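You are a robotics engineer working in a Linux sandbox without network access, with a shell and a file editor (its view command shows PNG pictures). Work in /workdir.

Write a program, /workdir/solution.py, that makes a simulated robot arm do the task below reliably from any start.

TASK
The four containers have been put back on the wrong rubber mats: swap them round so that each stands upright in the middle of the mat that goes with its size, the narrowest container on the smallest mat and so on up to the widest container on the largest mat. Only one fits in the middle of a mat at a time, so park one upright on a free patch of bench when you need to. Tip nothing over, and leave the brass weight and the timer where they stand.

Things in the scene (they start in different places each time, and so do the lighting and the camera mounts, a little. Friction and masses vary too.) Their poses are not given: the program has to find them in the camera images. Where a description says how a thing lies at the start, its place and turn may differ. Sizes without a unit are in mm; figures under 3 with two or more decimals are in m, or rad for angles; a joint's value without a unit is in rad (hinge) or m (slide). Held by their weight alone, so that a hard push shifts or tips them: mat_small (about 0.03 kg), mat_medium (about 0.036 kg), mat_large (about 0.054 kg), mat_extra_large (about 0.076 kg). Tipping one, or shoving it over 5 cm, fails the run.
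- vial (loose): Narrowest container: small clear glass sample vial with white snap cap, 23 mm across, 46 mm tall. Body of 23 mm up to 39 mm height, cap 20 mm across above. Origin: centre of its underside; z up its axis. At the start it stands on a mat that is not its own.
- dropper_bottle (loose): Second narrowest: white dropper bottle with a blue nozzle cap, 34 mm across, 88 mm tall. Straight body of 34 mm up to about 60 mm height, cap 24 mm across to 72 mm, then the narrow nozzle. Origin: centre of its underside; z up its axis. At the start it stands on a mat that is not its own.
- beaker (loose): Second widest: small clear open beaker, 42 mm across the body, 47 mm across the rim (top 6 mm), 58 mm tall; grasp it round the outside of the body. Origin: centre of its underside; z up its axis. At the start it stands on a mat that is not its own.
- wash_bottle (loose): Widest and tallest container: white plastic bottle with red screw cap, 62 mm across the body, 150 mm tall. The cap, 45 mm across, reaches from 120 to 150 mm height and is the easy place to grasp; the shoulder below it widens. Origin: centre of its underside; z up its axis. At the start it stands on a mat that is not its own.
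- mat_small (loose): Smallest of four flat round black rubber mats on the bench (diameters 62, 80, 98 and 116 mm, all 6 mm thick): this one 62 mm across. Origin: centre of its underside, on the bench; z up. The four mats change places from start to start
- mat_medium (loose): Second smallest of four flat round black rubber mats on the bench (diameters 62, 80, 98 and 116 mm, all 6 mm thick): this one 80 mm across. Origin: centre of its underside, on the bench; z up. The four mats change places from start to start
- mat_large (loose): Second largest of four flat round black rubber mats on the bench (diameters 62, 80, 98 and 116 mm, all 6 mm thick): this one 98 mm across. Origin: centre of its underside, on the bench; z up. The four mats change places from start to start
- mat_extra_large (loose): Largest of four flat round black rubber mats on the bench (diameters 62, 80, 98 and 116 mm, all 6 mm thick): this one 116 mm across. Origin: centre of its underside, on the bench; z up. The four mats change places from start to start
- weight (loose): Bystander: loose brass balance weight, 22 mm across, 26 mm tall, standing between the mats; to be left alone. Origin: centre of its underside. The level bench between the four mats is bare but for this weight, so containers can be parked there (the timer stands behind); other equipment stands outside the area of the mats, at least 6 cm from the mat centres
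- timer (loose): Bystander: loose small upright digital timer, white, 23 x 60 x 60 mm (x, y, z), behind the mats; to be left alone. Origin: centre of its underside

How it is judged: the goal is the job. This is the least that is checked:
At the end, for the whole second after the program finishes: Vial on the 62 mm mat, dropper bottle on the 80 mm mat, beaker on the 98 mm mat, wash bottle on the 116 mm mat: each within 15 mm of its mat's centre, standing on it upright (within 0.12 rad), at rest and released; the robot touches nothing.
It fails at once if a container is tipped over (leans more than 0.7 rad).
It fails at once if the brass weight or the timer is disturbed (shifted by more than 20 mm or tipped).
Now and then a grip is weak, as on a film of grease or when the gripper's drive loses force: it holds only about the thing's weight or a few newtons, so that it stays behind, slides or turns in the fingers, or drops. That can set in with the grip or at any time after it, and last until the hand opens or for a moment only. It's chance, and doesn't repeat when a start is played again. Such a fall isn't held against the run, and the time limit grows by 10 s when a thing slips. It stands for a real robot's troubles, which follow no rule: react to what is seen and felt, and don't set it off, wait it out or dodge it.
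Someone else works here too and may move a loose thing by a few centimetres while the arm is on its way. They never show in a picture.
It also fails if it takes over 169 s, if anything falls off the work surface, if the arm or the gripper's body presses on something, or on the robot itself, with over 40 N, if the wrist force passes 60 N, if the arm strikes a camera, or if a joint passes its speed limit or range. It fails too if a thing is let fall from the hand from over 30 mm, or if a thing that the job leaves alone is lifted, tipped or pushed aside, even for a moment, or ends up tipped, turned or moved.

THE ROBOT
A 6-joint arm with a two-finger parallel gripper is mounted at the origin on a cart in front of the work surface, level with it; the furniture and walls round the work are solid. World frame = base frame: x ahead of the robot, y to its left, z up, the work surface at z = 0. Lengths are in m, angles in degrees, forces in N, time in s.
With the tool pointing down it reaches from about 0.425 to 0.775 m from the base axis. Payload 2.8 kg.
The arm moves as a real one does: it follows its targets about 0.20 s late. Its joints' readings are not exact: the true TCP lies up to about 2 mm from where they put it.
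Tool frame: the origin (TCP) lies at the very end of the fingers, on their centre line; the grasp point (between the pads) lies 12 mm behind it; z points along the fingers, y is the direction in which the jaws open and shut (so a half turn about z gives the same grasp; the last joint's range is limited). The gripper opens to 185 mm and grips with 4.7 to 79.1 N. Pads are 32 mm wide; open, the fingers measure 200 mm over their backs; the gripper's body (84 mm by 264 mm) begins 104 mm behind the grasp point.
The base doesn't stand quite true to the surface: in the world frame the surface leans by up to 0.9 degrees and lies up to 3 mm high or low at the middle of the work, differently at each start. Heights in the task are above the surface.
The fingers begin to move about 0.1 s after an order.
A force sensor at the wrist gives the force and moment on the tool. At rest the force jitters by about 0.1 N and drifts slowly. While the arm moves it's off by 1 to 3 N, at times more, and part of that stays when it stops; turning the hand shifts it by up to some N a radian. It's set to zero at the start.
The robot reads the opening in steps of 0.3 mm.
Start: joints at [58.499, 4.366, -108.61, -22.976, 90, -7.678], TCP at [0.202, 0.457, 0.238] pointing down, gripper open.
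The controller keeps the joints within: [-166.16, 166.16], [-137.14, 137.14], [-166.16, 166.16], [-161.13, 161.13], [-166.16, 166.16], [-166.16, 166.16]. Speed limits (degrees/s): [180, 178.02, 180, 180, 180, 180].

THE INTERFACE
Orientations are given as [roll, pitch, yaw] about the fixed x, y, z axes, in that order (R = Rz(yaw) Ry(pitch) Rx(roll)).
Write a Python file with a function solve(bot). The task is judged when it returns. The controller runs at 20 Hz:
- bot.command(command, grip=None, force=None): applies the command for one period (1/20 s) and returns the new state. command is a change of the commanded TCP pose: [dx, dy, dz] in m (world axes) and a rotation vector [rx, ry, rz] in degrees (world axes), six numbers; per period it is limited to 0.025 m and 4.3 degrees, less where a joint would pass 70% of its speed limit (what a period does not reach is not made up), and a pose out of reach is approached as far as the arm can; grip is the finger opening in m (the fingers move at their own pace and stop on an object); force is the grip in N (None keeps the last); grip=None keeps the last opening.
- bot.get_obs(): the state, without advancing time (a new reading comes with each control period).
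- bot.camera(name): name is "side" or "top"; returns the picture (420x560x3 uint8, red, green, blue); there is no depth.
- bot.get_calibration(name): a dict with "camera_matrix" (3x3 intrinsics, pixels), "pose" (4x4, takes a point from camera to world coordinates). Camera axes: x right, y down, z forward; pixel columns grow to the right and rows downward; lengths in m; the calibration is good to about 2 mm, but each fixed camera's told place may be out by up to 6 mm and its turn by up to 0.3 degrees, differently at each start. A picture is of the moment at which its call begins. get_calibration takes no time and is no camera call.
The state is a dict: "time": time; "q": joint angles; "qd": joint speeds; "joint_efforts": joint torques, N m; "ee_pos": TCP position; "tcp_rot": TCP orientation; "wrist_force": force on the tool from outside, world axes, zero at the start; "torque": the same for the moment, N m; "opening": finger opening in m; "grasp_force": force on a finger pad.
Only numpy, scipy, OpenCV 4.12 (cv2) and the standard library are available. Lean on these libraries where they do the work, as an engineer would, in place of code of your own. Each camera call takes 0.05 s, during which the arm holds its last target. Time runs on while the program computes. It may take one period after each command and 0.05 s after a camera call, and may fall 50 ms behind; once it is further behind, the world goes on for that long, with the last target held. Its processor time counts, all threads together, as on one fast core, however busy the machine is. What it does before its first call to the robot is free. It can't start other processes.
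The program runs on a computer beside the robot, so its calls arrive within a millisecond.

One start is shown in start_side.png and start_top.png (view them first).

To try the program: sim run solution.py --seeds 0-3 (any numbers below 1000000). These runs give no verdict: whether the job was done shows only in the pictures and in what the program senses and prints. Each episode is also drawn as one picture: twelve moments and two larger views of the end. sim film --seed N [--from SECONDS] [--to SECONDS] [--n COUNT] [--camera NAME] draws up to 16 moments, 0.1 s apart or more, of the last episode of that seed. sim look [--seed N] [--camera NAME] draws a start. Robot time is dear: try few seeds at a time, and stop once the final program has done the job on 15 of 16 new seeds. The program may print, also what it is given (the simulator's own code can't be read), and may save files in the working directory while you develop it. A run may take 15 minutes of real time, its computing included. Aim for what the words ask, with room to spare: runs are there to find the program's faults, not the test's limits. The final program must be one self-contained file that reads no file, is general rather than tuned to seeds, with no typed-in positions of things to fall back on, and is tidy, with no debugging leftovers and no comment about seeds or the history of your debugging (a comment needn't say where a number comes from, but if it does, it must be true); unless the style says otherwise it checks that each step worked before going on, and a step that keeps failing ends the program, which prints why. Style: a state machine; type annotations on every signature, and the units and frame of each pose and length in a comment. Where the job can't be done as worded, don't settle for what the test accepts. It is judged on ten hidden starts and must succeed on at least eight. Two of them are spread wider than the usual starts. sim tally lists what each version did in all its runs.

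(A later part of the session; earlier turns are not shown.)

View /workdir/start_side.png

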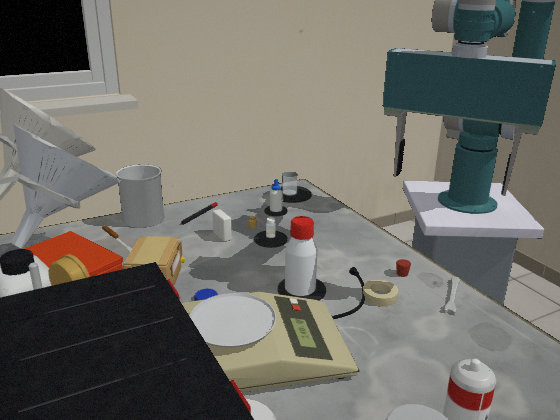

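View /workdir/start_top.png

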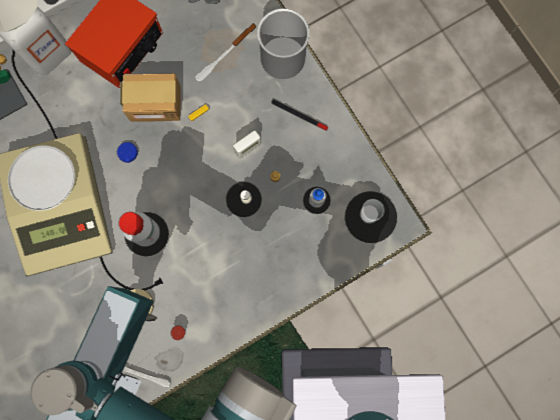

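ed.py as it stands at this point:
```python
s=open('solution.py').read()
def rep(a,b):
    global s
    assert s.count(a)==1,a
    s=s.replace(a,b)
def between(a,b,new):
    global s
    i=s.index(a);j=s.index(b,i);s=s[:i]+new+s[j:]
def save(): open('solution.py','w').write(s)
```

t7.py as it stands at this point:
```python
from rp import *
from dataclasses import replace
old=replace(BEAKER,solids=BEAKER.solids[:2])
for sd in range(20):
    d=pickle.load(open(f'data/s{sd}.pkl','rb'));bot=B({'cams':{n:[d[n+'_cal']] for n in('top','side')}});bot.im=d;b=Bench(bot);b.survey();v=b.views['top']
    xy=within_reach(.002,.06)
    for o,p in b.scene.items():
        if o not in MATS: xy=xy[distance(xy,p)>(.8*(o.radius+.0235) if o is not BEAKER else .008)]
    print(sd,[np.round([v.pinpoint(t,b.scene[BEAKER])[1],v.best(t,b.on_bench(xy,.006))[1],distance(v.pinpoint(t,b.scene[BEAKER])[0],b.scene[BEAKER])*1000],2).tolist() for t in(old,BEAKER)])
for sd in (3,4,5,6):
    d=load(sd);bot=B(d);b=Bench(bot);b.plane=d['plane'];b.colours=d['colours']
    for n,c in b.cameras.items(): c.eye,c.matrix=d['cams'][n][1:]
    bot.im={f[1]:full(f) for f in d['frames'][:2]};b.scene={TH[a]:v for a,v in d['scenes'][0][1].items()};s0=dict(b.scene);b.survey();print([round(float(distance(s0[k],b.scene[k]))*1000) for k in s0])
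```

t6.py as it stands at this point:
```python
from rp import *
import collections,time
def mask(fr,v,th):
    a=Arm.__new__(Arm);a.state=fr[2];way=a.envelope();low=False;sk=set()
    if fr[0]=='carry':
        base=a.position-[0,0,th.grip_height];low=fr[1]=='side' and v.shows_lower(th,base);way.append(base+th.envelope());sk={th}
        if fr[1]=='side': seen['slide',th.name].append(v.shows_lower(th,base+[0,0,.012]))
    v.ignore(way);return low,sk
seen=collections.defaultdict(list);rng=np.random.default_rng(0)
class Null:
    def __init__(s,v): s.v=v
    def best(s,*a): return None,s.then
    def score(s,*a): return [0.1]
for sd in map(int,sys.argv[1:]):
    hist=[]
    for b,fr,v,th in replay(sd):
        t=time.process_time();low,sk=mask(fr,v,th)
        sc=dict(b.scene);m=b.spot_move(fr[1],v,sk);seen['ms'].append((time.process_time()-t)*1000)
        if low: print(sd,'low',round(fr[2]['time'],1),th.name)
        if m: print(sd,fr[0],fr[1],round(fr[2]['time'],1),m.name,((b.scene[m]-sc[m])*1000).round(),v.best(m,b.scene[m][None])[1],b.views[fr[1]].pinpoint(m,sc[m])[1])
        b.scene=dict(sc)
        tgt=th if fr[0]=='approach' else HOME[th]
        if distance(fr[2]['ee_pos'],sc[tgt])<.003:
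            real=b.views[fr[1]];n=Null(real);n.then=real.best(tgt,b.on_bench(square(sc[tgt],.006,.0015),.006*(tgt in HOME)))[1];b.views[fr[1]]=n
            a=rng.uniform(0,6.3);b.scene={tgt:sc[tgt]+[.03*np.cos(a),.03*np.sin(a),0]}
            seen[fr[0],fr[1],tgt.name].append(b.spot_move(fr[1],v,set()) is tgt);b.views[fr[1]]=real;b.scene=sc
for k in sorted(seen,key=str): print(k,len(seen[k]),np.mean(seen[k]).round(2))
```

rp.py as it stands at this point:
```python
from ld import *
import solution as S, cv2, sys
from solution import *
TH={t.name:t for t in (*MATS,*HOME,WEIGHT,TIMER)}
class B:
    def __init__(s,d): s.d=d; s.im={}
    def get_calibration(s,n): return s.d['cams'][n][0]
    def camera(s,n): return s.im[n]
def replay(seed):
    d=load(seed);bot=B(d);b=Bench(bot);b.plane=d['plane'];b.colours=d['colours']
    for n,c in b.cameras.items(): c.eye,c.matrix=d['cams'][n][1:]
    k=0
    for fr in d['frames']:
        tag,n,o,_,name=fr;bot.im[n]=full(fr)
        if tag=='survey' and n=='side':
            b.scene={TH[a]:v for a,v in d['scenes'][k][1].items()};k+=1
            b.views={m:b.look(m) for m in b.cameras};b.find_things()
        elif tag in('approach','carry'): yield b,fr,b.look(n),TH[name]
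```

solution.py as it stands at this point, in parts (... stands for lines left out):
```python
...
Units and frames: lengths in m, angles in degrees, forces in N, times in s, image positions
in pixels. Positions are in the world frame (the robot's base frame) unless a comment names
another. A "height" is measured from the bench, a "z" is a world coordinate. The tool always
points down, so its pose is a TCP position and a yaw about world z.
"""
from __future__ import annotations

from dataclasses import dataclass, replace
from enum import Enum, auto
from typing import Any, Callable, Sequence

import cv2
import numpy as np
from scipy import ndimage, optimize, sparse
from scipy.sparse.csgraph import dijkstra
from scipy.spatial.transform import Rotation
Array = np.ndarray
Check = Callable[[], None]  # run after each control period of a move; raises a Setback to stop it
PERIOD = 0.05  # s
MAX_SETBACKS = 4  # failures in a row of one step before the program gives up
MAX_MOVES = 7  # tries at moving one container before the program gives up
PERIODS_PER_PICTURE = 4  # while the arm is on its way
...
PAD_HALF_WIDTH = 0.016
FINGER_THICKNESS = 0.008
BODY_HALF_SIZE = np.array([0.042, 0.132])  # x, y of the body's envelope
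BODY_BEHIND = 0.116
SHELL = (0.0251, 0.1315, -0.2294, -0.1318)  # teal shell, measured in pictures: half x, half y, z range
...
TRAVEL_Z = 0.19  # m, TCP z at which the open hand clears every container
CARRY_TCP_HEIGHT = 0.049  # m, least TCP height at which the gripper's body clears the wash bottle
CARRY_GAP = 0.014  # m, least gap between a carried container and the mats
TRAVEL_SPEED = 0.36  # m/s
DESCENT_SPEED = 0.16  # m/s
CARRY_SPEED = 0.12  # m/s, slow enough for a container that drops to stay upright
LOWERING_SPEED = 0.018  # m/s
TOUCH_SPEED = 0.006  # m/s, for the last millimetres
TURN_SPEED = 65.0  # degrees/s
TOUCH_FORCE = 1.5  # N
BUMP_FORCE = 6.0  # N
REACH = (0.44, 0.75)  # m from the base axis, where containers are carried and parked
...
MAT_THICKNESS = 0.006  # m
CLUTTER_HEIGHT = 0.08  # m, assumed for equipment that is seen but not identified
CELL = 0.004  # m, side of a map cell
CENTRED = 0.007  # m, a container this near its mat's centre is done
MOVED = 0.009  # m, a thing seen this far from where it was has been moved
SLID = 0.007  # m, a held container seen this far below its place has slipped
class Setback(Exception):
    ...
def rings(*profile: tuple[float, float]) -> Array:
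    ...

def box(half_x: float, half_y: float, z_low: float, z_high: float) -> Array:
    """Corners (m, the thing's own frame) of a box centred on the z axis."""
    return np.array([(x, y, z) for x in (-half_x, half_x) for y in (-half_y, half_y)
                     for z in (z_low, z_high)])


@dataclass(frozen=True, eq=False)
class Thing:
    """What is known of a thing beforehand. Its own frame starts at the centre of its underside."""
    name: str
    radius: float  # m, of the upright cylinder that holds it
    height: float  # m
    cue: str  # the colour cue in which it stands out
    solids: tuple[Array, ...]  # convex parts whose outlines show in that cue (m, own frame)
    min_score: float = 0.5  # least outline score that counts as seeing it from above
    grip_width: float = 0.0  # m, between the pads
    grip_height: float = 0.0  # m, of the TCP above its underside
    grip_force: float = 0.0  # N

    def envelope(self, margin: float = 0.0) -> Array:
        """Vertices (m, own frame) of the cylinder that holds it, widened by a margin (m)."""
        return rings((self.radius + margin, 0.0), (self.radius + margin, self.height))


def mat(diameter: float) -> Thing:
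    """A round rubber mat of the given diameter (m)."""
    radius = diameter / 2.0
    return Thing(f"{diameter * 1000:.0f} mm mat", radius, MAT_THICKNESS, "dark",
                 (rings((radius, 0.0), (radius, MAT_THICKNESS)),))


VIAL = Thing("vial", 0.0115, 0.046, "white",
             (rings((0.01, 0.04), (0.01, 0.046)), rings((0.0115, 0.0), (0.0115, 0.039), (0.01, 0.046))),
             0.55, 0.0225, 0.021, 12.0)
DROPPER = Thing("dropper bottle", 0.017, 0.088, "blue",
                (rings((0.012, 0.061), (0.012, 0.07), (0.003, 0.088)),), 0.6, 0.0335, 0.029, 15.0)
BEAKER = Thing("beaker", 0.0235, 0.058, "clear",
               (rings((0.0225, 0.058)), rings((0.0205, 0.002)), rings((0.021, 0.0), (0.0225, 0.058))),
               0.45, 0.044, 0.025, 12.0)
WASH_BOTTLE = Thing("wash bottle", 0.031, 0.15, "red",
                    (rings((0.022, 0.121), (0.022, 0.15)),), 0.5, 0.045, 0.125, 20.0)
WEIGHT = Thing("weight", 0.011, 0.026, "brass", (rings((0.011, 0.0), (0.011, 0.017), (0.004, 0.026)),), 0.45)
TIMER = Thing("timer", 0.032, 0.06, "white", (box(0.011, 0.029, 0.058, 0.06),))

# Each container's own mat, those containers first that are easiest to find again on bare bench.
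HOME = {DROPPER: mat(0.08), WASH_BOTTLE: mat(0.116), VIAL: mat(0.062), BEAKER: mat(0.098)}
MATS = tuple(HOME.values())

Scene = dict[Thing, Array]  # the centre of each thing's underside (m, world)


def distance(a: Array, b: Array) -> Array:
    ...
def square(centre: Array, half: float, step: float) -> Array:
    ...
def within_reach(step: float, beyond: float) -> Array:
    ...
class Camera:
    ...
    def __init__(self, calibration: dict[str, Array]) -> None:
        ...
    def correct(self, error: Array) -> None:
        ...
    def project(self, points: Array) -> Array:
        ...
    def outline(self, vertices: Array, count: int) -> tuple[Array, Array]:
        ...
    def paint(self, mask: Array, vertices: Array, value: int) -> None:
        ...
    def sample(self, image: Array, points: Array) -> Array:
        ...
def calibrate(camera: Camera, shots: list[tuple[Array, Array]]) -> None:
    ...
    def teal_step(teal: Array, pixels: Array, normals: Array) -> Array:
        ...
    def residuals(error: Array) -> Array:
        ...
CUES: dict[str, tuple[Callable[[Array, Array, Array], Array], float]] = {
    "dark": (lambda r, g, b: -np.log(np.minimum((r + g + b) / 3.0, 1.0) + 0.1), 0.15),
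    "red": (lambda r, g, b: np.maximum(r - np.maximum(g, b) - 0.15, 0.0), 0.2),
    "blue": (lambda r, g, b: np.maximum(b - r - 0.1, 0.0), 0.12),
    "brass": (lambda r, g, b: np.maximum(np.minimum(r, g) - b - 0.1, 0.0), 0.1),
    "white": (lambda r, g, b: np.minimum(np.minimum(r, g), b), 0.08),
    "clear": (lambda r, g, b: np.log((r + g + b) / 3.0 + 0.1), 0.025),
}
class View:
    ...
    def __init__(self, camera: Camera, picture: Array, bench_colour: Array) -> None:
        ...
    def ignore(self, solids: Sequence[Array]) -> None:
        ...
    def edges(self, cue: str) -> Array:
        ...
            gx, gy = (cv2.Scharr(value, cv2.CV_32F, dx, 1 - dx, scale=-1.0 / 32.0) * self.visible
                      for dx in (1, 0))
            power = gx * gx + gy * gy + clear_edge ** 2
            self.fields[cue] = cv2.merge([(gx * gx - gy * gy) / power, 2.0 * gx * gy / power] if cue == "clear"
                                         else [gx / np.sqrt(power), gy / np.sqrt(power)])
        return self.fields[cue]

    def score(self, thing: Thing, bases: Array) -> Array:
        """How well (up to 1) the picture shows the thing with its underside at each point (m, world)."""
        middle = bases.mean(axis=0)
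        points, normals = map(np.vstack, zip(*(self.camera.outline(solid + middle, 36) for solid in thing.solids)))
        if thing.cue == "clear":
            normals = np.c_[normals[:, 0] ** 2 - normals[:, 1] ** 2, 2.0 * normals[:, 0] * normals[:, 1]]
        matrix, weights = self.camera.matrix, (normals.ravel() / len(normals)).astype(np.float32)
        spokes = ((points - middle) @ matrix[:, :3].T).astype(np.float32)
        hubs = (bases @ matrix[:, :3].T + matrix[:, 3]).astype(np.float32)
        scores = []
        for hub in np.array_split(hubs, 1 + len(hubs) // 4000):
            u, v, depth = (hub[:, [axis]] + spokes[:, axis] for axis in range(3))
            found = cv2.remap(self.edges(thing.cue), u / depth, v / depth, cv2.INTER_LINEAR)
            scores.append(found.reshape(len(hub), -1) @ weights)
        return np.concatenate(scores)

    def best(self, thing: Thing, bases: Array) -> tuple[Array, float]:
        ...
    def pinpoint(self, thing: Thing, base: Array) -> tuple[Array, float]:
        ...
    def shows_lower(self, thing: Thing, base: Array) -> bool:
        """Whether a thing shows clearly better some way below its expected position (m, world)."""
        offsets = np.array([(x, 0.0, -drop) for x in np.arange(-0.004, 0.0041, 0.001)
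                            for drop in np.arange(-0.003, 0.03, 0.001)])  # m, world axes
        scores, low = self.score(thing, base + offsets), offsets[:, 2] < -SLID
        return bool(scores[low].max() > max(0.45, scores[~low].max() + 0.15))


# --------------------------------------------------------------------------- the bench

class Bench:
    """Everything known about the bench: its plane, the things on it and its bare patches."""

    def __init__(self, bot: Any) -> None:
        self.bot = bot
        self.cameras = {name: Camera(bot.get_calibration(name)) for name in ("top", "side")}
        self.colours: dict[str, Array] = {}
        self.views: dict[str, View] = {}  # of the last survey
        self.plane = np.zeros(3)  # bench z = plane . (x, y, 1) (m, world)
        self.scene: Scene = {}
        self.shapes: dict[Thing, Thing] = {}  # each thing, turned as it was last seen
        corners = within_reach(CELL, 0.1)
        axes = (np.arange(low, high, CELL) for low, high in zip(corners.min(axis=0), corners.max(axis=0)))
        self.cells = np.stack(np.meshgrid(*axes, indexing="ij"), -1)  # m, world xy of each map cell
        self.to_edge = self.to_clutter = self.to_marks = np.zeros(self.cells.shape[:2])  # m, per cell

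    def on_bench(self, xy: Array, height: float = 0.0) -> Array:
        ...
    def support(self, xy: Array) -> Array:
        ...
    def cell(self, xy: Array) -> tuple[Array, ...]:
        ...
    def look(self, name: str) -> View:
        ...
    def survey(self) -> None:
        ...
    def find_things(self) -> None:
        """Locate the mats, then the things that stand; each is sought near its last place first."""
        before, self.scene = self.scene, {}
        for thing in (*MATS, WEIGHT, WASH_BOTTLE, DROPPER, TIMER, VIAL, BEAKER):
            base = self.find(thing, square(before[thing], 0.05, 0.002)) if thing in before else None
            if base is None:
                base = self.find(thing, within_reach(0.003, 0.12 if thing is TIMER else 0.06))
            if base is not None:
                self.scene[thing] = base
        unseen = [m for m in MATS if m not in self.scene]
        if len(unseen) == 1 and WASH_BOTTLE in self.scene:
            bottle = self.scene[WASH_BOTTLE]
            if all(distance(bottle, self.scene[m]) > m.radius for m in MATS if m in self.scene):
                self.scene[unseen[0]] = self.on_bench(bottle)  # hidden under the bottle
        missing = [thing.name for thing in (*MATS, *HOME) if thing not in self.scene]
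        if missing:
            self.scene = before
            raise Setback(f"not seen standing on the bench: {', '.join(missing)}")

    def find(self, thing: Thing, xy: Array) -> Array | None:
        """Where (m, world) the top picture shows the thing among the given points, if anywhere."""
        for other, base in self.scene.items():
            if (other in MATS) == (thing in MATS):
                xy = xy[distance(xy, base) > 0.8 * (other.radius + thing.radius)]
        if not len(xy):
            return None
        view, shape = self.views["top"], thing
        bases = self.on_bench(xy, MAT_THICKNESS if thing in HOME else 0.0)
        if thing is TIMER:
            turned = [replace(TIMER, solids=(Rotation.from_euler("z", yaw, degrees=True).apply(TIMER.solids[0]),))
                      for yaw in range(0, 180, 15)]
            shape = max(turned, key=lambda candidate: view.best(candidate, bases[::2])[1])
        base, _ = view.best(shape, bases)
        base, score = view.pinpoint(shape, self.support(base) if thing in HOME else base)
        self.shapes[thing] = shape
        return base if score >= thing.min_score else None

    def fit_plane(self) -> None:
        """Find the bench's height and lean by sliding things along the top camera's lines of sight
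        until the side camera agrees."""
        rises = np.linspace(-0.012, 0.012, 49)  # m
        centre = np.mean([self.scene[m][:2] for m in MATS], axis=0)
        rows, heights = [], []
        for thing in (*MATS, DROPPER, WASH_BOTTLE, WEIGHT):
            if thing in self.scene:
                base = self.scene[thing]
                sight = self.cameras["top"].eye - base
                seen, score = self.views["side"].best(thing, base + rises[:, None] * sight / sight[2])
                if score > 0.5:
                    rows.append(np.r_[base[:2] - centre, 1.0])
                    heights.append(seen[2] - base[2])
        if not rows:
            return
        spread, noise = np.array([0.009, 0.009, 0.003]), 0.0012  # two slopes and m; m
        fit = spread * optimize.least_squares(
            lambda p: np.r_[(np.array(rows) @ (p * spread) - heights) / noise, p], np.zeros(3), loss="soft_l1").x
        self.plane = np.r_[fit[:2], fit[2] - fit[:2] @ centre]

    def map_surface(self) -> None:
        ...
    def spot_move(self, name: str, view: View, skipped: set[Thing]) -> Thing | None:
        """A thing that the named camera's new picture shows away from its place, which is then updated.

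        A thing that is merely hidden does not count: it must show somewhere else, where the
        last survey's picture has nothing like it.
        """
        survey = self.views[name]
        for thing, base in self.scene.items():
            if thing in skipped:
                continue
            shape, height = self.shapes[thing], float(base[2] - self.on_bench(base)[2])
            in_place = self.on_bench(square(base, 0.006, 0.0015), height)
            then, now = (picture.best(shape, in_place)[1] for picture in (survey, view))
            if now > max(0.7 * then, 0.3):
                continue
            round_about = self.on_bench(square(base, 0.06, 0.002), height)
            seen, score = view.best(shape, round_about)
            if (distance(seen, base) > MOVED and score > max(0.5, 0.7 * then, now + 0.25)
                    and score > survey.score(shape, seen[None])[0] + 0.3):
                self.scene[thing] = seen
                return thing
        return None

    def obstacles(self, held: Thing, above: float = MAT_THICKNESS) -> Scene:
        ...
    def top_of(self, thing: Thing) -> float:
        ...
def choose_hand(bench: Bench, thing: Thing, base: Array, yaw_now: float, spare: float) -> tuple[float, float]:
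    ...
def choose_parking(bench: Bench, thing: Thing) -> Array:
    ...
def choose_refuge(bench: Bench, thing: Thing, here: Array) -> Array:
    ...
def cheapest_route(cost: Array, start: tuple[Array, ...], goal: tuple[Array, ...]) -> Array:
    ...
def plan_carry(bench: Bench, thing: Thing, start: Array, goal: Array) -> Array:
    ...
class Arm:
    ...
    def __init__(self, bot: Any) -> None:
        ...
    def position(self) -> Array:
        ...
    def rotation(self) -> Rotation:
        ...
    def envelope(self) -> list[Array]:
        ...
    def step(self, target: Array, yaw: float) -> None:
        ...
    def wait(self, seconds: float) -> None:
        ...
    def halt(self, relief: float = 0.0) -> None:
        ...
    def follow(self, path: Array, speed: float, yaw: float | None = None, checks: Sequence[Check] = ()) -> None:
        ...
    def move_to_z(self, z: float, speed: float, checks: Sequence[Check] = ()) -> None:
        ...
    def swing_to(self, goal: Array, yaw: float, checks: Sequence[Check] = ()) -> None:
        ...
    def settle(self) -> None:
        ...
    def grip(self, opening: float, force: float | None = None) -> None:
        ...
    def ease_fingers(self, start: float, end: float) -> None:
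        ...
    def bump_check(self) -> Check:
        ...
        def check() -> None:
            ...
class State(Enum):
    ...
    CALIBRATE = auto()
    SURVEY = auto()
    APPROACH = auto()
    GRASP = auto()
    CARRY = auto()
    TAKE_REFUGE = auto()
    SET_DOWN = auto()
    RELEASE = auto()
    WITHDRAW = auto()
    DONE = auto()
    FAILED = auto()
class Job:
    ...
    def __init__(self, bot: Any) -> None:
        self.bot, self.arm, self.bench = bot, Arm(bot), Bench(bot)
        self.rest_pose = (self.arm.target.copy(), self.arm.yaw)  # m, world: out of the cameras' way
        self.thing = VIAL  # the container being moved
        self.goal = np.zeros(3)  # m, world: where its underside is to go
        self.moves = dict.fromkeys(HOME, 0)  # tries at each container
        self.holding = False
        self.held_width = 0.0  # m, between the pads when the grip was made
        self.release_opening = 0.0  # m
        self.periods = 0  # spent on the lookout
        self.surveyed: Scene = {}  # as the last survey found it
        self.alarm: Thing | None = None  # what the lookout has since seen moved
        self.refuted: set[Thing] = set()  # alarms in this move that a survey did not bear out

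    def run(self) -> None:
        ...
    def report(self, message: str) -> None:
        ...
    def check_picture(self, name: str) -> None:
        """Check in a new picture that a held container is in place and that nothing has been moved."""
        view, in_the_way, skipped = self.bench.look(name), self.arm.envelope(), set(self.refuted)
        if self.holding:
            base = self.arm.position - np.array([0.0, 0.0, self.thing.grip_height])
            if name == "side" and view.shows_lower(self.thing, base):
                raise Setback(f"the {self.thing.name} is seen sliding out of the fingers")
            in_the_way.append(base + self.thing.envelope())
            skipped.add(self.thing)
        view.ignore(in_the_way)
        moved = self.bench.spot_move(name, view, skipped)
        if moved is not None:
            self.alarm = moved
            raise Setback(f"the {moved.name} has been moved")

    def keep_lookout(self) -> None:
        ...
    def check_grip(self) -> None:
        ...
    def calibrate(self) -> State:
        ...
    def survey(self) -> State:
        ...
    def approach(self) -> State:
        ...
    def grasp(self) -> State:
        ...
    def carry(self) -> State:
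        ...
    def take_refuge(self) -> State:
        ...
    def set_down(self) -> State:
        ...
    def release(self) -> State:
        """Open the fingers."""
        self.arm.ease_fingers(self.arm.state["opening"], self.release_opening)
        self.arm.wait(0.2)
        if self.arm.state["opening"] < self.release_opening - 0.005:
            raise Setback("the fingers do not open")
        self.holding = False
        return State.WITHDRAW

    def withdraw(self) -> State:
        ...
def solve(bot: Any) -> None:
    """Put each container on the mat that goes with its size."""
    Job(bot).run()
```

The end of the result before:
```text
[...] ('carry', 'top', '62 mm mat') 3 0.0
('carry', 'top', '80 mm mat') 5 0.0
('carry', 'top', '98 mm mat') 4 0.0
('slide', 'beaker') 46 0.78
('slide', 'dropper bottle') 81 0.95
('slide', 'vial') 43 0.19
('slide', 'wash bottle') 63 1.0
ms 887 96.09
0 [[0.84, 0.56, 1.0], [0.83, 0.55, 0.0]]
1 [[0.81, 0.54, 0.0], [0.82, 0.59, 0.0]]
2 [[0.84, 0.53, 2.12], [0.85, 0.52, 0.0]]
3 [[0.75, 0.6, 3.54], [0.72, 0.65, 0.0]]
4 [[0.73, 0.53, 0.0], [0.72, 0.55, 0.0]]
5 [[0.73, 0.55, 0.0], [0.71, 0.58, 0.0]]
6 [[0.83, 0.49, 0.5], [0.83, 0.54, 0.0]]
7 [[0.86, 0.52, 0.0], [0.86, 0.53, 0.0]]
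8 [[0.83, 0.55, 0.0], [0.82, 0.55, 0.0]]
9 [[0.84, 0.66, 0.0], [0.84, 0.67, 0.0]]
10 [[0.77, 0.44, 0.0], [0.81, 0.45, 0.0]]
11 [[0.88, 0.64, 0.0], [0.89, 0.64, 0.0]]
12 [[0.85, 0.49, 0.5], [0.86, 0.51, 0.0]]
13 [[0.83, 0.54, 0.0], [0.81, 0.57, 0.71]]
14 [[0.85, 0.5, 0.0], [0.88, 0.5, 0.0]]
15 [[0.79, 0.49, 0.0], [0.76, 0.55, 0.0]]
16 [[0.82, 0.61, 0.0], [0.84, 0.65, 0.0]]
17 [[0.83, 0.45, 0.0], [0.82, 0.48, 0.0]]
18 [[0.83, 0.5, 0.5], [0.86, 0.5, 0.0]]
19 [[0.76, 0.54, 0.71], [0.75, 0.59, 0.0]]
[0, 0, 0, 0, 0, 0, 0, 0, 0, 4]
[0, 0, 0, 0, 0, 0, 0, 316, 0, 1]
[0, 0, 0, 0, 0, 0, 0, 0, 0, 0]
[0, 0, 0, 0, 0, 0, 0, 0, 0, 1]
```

```bash
cd /workdir; cat > t8.py <<'E'
from rp import *
from dataclasses import replace
import collections
cv2.setNumThreads(1)
hull=rings((0.0115, 0.0), (0.0115, 0.037), (0.01, 0.046))
S.CUES['w2']=(lambda r,g,b:np.log(np.minimum(np.minimum(r,g),b)+.1),.03)
V={'now':VIAL,'clearhull':replace(VIAL,cue='clear',solids=(hull,)),'clear_cap':replace(VIAL,cue='clear',solids=(hull,rings((.0095,.045)))),
'clear3':replace(VIAL,cue='clear',solids=(hull,rings((.0095,.045)),rings((.0105,.001)))),'wtop':replace(VIAL,solids=(rings((.0095,.045)),)),'wtop_hull':replace(VIAL,solids=(rings((.0095,.045)),hull)),
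'w2hull':replace(VIAL,cue='w2',solids=(hull,)),'w2top':replace(VIAL,cue='w2',solids=(rings((.0095,.045)),hull)),'w2top2':replace(VIAL,cue='w2',solids=(rings((.0095,.0445),(.0095,.046)),rings((.011,.0),(.011,.02))))}
res=collections.defaultdict(list);ims=[]
for sd in (3,4,5,6):
    k=0
    for b,fr,v,th in replay(sd):
        if fr[1]!='side' or fr[0]!='approach': continue
        k+=1
        near=th is VIAL and distance(fr[2]['ee_pos'],b.scene[VIAL])<.003
        if not near and k%12: continue
        a=Arm.__new__(Arm);a.state=fr[2];v.ignore(a.envelope());c=b.scene[VIAL];h=c[2]-b.on_bench(c)[2]
        xy=square(c,.06,.002);far=(np.abs(xy-c[:2])/[.005,.012]).max(1)>1
        for n,t in V.items():
            s=v.score(t,b.on_bench(xy,h));res[n].append((s[~far].max(),s[far].max(),near))
        if near and k%2:
            u=v.camera.project(c+[0,0,.03]).astype(int)-25;ims.append(cv2.resize(full(fr)[u[1]:u[1]+50,u[0]:u[0]+50,::-1],None,fx=6,fy=6,interpolation=cv2.INTER_CUBIC))
for n,r in res.items():
    r=np.array(r);print(n,'true',np.percentile(r[:,0],[10,25,50,90]).round(2),'false',np.percentile(r[:,1],[50,90,100]).round(2),'near',np.percentile(r[r[:,2]>0,0],[0,50,100]).round(2),'win',(r[:,0]>r[:,1]+.1).mean().round(2))
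ims+=[ims[0]*0]*(-len(ims)%6);cv2.imwrite('m.png',np.vstack([np.hstack(ims[i:i+6]) for i in range(0,len(ims),6)]))
for sd in (3,4,5,6): print([s[1].get('timer',np.zeros(3))[:2].round(3).tolist() for s in load(sd)['scenes'][:3]])
for sd in range(20):
    d=pickle.load(open(f'data/s{sd}.pkl','rb'));bot=B({'cams':{n:[d[n+'_cal']] for n in('top','side')}});bot.im=d;b=Bench(bot);b.survey();v=b.views['top']
    xy=within_reach(.002,.06)
    for o,p in b.scene.items():
        if o not in MATS: xy=xy[distance(xy,p)>(.8*(o.radius+.0115) if o is not VIAL else .006)]
    print(sd,'timer',round(v.pinpoint(b.shapes[TIMER],b.scene[TIMER])[1],2),[np.round([v.pinpoint(V[n],b.scene[VIAL])[1],v.best(V[n],b.on_bench(xy,.006))[1]],2).tolist() for n in('now','w2top','wtop_hull')])
E
OMP_NUM_THREADS=1 python3 t8.py
```

View /workdir/m.png

```text
now true [0.24 0.34 0.45 0.65] false [0.43 0.5  0.63] near [0.19 0.34 0.48] win 0.24
clearhull true [0.38 0.44 0.57 0.69] false [0.36 0.44 0.48] near [0.38 0.54 0.72] win 0.82
clear_cap true [0.25 0.53 0.61 0.75] false [0.4  0.49 0.54] near [0.22 0.53 0.69] win 0.8
clear3 true [0.36 0.55 0.62 0.71] false [0.34 0.42 0.48] near [0.32 0.61 0.69] win 0.88
wtop true [0.3  0.4  0.79 0.91] false [0.6  0.67 0.74] near [0.17 0.4  0.8 ] win 0.51
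wtop_hull true [0.32 0.42 0.53 0.74] false [0.45 0.49 0.53] near [0.24 0.42 0.55] win 0.45
w2hull true [0.34 0.4  0.5  0.6 ] false [0.42 0.53 0.75] near [0.32 0.44 0.6 ] win 0.43
w2top true [0.33 0.44 0.58 0.77] false [0.53 0.58 0.6 ] near [0.3  0.44 0.62] win 0.45
w2top2 true [0.36 0.43 0.51 0.73] false [0.45 0.57 0.65] near [0.31 0.46 0.61] win 0.43
[[0.66, 0.275], [0.66, 0.275], [0.66, 0.275]]
[[0.602, 0.602], [0.602, 0.602], [0.602, 0.602]]
[[0.713, 0.238], [0.713, 0.238], [0.713, 0.238]]
[[0.704, 0.262], [0.704, 0.262], [0.704, 0.262]]
0 timer 0.79 [[0.96, 0.57], [0.98, 0.53], [0.97, 0.49]]
1 timer 0.75 [[0.96, 0.58], [0.99, 0.57], [0.97, 0.51]]
2 timer 0.79 [[0.96, 0.53], [0.99, 0.57], [0.97, 0.52]]
3 timer 0.88 [[0.94, 0.55], [0.99, 0.62], [0.97, 0.52]]
4 timer 0.66 [[0.94, 0.5], [0.98, 0.56], [0.96, 0.5]]
5 timer 0.87 [[0.94, 0.62], [0.98, 0.58], [0.96, 0.54]]
6 timer 0.75 [[0.93, 0.59], [0.98, 0.59], [0.95, 0.52]]
7 timer 0.75 [[0.95, 0.64], [0.99, 0.57], [0.97, 0.52]]
8 timer 0.71 [[0.94, 0.57], [0.98, 0.57], [0.96, 0.51]]
9 timer 0.82 [[0.95, 0.6], [0.98, 0.57], [0.96, 0.52]]
10 timer 0.89 [[0.95, 0.63], [0.98, 0.58], [0.96, 0.54]]
11 timer 0.78 [[0.96, 0.54], [0.98, 0.53], [0.97, 0.49]]
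12 timer 0.89 [[0.94, 0.58], [0.99, 0.57], [0.97, 0.52]]
13 timer 0.86 [[0.95, 0.56], [0.98, 0.54], [0.97, 0.47]]
14 timer 0.86 [[0.96, 0.55], [0.98, 0.59], [0.96, 0.53]]
15 timer 0.66 [[0.91, 0.56], [0.99, 0.57], [0.95, 0.5]]
16 timer 0.82 [[0.95, 0.53], [0.99, 0.55], [0.96, 0.51]]
17 timer 0.86 [[0.93, 0.58], [0.98, 0.54], [0.96, 0.49]]
18 timer 0.79 [[0.96, 0.52], [0.98, 0.57], [0.97, 0.53]]
19 timer 0.87 [[0.96, 0.47], [0.98, 0.56], [0.96, 0.51]]
```

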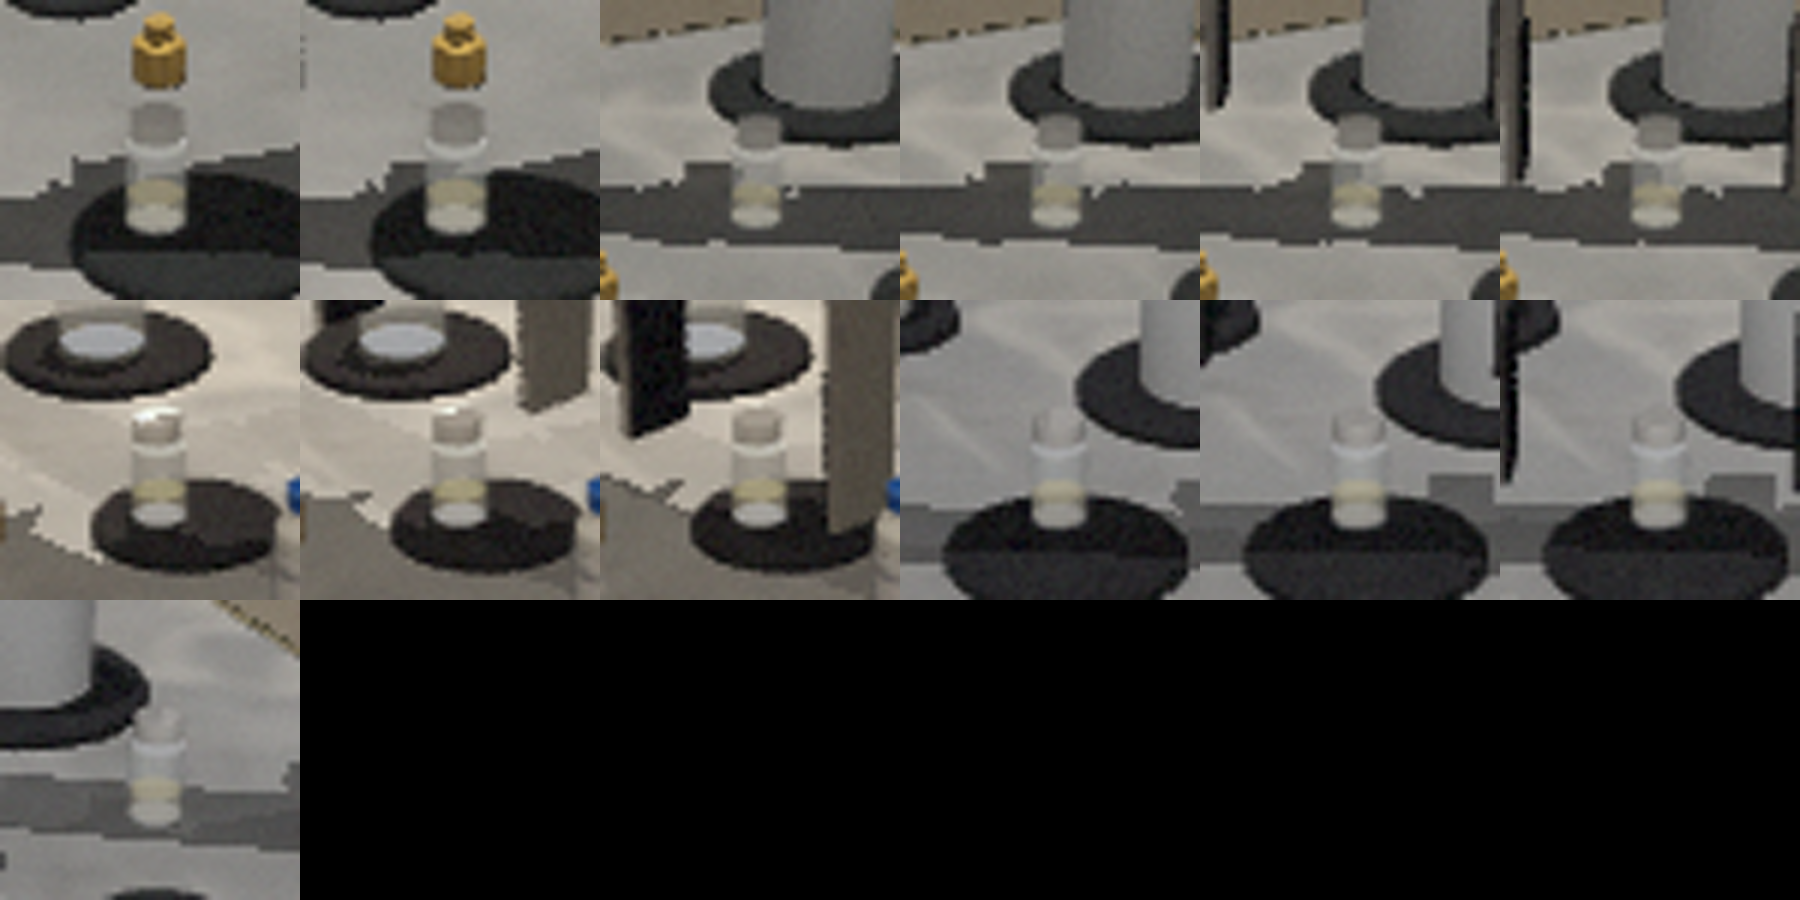

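```bash
cd /workdir; python3 - <<'E'
from ed import *
between("@dataclass(frozen=True, eq=False)\nclass Thing","    grip_width: float",'''@dataclass(frozen=True, eq=False)
class Shape:
    """How a thing shows in a picture."""
    cue: str  # the colour cue in which it stands out
    solids: tuple[Array, ...]  # convex parts whose outlines show in that cue (m, the thing's own frame)
    min_score: float = 0.5  # least outline score that counts as seeing it from above


@dataclass(frozen=True, eq=False)
class Thing:
    """What is known of a thing beforehand. Its own frame starts at the centre of its underside."""
    name: str
    radius: float  # m, of the upright cylinder that holds it
    height: float  # m
    shapes: tuple[Shape, ...]  # any may show from above; the last is the one to use from the side
''')
between('''    return Thing(f"{diameter''',"# Each container's own mat",'''    return Thing(f"{diameter * 1000:.0f} mm mat", radius, MAT_THICKNESS,
                 (Shape("dark", (rings((radius, 0.0), (radius, MAT_THICKNESS)),)),))


VIAL_BODY = rings((0.0115, 0.0), (0.0115, 0.037), (0.01, 0.046))
VIAL = Thing("vial", 0.0115, 0.046,
             (Shape("white", (VIAL_BODY, rings((0.0095, 0.045))), 0.6),
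              Shape("clear", (VIAL_BODY, rings((0.0095, 0.045)), rings((0.0105, 0.001))), 0.6)),
             grip_width=0.0225, grip_height=0.021, grip_force=12.0)
DROPPER = Thing("dropper bottle", 0.017, 0.088,
                (Shape("blue", (rings((0.012, 0.061), (0.012, 0.07), (0.003, 0.088)),), 0.6),),
                grip_width=0.0335, grip_height=0.029, grip_force=15.0)
BEAKER = Thing("beaker", 0.0235, 0.058,
               (Shape("clear", (rings((0.0225, 0.058)), rings((0.0205, 0.002)),
                                rings((0.021, 0.0), (0.0225, 0.058))), 0.45),),
               grip_width=0.044, grip_height=0.025, grip_force=12.0)
WASH_BOTTLE = Thing("wash bottle", 0.031, 0.15, (Shape("red", (rings((0.022, 0.121), (0.022, 0.15)),)),),
                    grip_width=0.045, grip_height=0.125, grip_force=20.0)
WEIGHT = Thing("weight", 0.011, 0.026, (Shape("brass", (rings((0.011, 0.0), (0.011, 0.017), (0.004, 0.026)),), 0.4),))
TIMER = Thing("timer", 0.032, 0.06, tuple(
    Shape("white", (Rotation.from_euler("z", yaw, degrees=True).apply(box(0.0115, 0.029, 0.058, 0.06)),))
    for yaw in range(0, 180, 10)))

''')
between("    def score(self","# --------------------------------------------------------------------------- the bench",'''    def score(self, shape: Shape, bases: Array) -> Array:
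        """How well (up to 1) the picture shows a shape whose origin is at each point (m, world)."""
        middle = bases.mean(axis=0)
        points, normals = map(np.vstack, zip(*(self.camera.outline(solid + middle, 36) for solid in shape.solids)))
        if shape.cue == "clear":
            normals = np.c_[normals[:, 0] ** 2 - normals[:, 1] ** 2, 2.0 * normals[:, 0] * normals[:, 1]]
        matrix, weights = self.camera.matrix, (normals.ravel() / len(normals)).astype(np.float32)
        spokes = ((points - middle) @ matrix[:, :3].T).astype(np.float32)
        hubs = (bases @ matrix[:, :3].T + matrix[:, 3]).astype(np.float32)
        scores = []
        for hub in np.array_split(hubs, 1 + len(hubs) // 1000):
            u, v, depth = (hub[:, [axis]] + spokes[:, axis] for axis in range(3))
            found = cv2.remap(self.edges(shape.cue), u / depth, v / depth, cv2.INTER_LINEAR)
            scores.append(found.reshape(len(hub), -1) @ weights)
        return np.concatenate(scores)

    def best(self, shape: Shape, bases: Array) -> tuple[Array, float]:
        """The point (m, world) among `bases` at which a shape shows best, and its score."""
        scores = self.score(shape, bases)
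        return bases[scores.argmax()], float(scores.max())

    def pinpoint(self, shape: Shape, base: Array) -> tuple[Array, float]:
        """Refine, at the same z, a position (m, world) that is right to within a few millimetres."""
        xy = square(base, 0.004, 0.0005)
        return self.best(shape, np.c_[xy, np.full(len(xy), base[2])])

    def shows_lower(self, shape: Shape, base: Array) -> bool:
        """Whether a shape shows clearly better some way below its expected position (m, world)."""
        offsets = np.array([(x, 0.0, -drop) for x in np.arange(-0.004, 0.0041, 0.001)
                            for drop in np.arange(-0.003, 0.03, 0.001)])  # m, world axes
        scores, low = self.score(shape, base + offsets), offsets[:, 2] < -SLID
        return bool(scores[low].max() > max(0.45, scores[~low].max() + 0.15))


''')
rep("self.shapes: dict[Thing, Thing] = {}  # each thing, turned as it was last seen","self.shapes: dict[Thing, Shape] = {}  # how each thing last showed from above")
between("        view, shape = self.views[\"top\"], thing","    def fit_plane",'''        view, bases, matches = self.views["top"], self.on_bench(xy, MAT_THICKNESS if thing in HOME else 0.0), []
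        for shape in thing.shapes:
            base, _ = view.best(shape, bases)
            matches.append((*view.pinpoint(shape, self.support(base) if thing in HOME else base), shape))
        base, score, self.shapes[thing] = max(matches, key=lambda match: match[1])
        return base if score >= self.shapes[thing].min_score else None

''')
between("            base = self.find(thing, square(before","            if base is not None:",'''            base = self.find(thing, square(before[thing], 0.05, 0.002)) if thing in before else None
            if base is None:
                base = self.find(thing, self.haunts(thing, first=not before))
''')
rep('''    def find(self, thing''','''    def haunts(self, thing: Thing, first: bool) -> Array:
        """World xy points (m) at which a thing may stand; at the first look containers are on mats."""
        xy = within_reach(0.003, 0.1 if thing is TIMER else 0.07)
        mats = [m for m in MATS if m in self.scene]
        if thing in MATS or len(mats) < len(MATS):
            return xy
        margin = 0.01 if first and thing in HOME else 0.25
        return xy[np.min([distance(xy, self.scene[m]) - m.radius for m in mats], axis=0) < margin]

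    def find(self, thing''')
rep('self.views["side"].best(thing, base','self.views["side"].best(thing.shapes[-1], base')
rep('''            shape, height = self.shapes[thing], float(base[2] - self.on_bench(base)[2])
''','''            shape = thing.shapes[-1] if name == "side" and thing in HOME else self.shapes[thing]
            height = self.top_of(thing) - thing.height
''')
rep("view.shows_lower(self.thing, base)","view.shows_lower(self.thing.shapes[-1], base)")
rep("from dataclasses import dataclass, replace","from dataclasses import dataclass")
rep('''        self.holding = False
        return State.WITHDRAW''','''        self.holding = False
        self.bench.scene[self.thing] = self.bench.support(self.arm.position)
        return State.WITHDRAW''')
rep('''    Job(bot).run()''','''    cv2.setNumThreads(1)
    Job(bot).run()''')
rep("round_about = self.on_bench(square(base, 0.06, 0.002), height)\n            seen, score = view.best(shape, round_about)","seen, _ = view.best(shape, self.on_bench(square(base, 0.06, 0.003), height))\n            seen, score = view.pinpoint(shape, seen)")
rep("score > max(0.5, 0.7 * then, now + 0.25)","score > max(0.48, 0.65 * then, now + 0.2)")
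rep("survey.score(shape, seen[None])[0] + 0.3","survey.score(shape, seen[None])[0] + 0.25")
save()
E
sed -i 's/v.shows_lower(th,/v.shows_lower(th.shapes[-1],/g; s/real.best(tgt,/real.best(tgt.shapes[-1],/; s/,v.best(m,b.scene.*pinpoint(m,sc\[m\])\[1\])/)/' t6.py; sed -i 's/^import solution as S, cv2, sys/import solution as S, cv2, sys; cv2.setNumThreads(1)/' rp.py
OMP_NUM_THREADS=1 python3 t6.py 3 4 5 6
cat > t7.py <<'E'
from rp import *
import time
D=[pickle.load(open(f'data/s{sd}.pkl','rb')) for sd in range(20)]
for sd,d in enumerate(D):
    bot=B({'cams':{n:[d[n+'_cal']] for n in('top','side')}});bot.im=d;b=Bench(bot);t=time.process_time();b.survey();t=time.process_time()-t;v=b.views['top'];out=[]
    for th in (TIMER,VIAL,WEIGHT,WASH_BOTTLE):
        xy=b.haunts(th,False)
        for o,p in b.scene.items():
            if o not in MATS: xy=xy[distance(xy,p)>(.8*(o.radius+th.radius) if o is not th else .02)]
        out.append((th.name,np.round([v.pinpoint(b.shapes[th],b.scene[th])[1],max(v.pinpoint(s,v.best(s,b.on_bench(xy))[0])[1] for s in th.shapes)],2).tolist()))
    print(sd,round(t,1),b.scene[TIMER].round(2),out)
E
OMP_NUM_THREADS=1 python3 t7.py
```

```text
4 approach side 101.9 beaker [20. 32. -0.]
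4 approach side 102.1 beaker [20. 32. -0.]
4 approach side 102.6 beaker [20. 32. -0.]
('approach', 'side', 'beaker') 27 1.0
('approach', 'side', 'dropper bottle') 59 1.0
('approach', 'side', 'vial') 25 0.72
('approach', 'side', 'wash bottle') 43 1.0
('approach', 'top', 'beaker') 17 0.0
('approach', 'top', 'dropper bottle') 36 0.0
('approach', 'top', 'vial') 17 0.0
('approach', 'top', 'wash bottle') 29 0.0
('carry', 'side', '116 mm mat') 3 1.0
('carry', 'side', '62 mm mat') 3 1.0
('carry', 'side', '80 mm mat') 6 1.0
('carry', 'side', '98 mm mat') 5 1.0
('carry', 'top', '116 mm mat') 4 0.0
('carry', 'top', '62 mm mat') 3 0.0
('carry', 'top', '80 mm mat') 5 0.0
('carry', 'top', '98 mm mat') 4 0.0
('slide', 'beaker') 46 0.78
('slide', 'dropper bottle') 81 0.95
('slide', 'vial') 43 0.28
('slide', 'wash bottle') 63 1.0
ms 887 29.69
0 0.8 [ 0.73  0.3  -0.01] [('timer', [0.88, 0.57]), ('vial', [0.97, 0.61]), ('weight', [0.77, 0.39]), ('wash bottle', [0.71, 0.14])]
1 0.9 [0.69 0.26 0.  ] [('timer', [0.86, 0.51]), ('vial', [0.97, 0.61]), ('weight', [0.78, 0.37]), ('wash bottle', [0.6, 0.13])]
2 0.8 [ 0.7   0.28 -0.01] [('timer', [0.85, 0.54]), ('vial', [0.97, 0.64]), ('weight', [0.75, 0.21]), ('wash bottle', [0.72, 0.15])]
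3 0.8 [0.66 0.27 0.  ] [('timer', [0.84, 0.58]), ('vial', [0.97, 0.63]), ('weight', [0.73, 0.37]), ('wash bottle', [0.7, 0.14])]
4 0.8 [0.66 0.29 0.  ] [('timer', [0.78, 0.63]), ('vial', [0.96, 0.63]), ('weight', [0.75, 0.4]), ('wash bottle', [0.71, 0.14])]
5 0.9 [ 0.71  0.24 -0.  ] [('timer', [0.85, 0.51]), ('vial', [0.96, 0.62]), ('weight', [0.74, 0.37]), ('wash bottle', [0.6, 0.14])]
6 1.0 [0.7  0.26 0.  ] [('timer', [0.81, 0.48]), ('vial', [0.95, 0.61]), ('weight', [0.68, 0.38]), ('wash bottle', [0.54, 0.12])]
7 1.0 [0.71 0.27 0.  ] [('timer', [0.86, 0.6]), ('vial', [0.97, 0.62]), ('weight', [0.76, 0.38]), ('wash bottle', [0.65, 0.14])]
8 0.9 [0.7  0.31 0.01] [('timer', [0.81, 0.48]), ('vial', [0.96, 0.5]), ('weight', [0.77, 0.36]), ('wash bottle', [0.68, 0.14])]
9 0.7 [ 0.68  0.23 -0.01] [('timer', [0.87, 0.5]), ('vial', [0.96, 0.61]), ('weight', [0.76, 0.23]), ('wash bottle', [0.67, 0.14])]
10 0.9 [ 0.66  0.3  -0.01] [('timer', [0.87, 0.57]), ('vial', [0.96, 0.62]), ('weight', [0.73, 0.38]), ('wash bottle', [0.69, 0.14])]
11 0.7 [0.64 0.22 0.  ] [('timer', [0.86, 0.53]), ('vial', [0.97, 0.6]), ('weight', [0.74, 0.45]), ('wash bottle', [0.64, 0.13])]
12 0.7 [0.66 0.24 0.  ] [('timer', [0.87, 0.49]), ('vial', [0.97, 0.62]), ('weight', [0.77, 0.37]), ('wash bottle', [0.56, 0.13])]
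13 0.6 [0.72 0.29 0.  ] [('timer', [0.84, 0.54]), ('vial', [0.97, 0.59]), ('weight', [0.72, 0.37]), ('wash bottle', [0.62, 0.13])]
14 0.6 [0.71 0.25 0.  ] [('timer', [0.84, 0.52]), ('vial', [0.96, 0.63]), ('weight', [0.73, 0.37]), ('wash bottle', [0.75, 0.14])]
15 0.6 [ 0.71  0.27 -0.  ] [('timer', [0.76, 0.47]), ('vial', [0.95, 0.59]), ('weight', [0.69, 0.35]), ('wash bottle', [0.6, 0.12])]
16 0.9 [0.7  0.27 0.  ] [('timer', [0.79, 0.56]), ('vial', [0.96, 0.51]), ('weight', [0.75, 0.37]), ('wash bottle', [0.63, 0.14])]
17 0.8 [0.7  0.27 0.01] [('timer', [0.84, 0.52]), ('vial', [0.96, 0.61]), ('weight', [0.6, 0.37]), ('wash bottle', [0.58, 0.13])]
18 0.8 [0.75 0.27 0.  ] [('timer', [0.87, 0.58]), ('vial', [0.97, 0.64]), ('weight', [0.73, 0.39]), ('wash bottle', [0.64, 0.14])]
19 0.9 [0.72 0.27 0.  ] [('timer', [0.84, 0.49]), ('vial', [0.96, 0.6]), ('weight', [0.7, 0.36]), ('wash bottle', [0.56, 0.14])]
```

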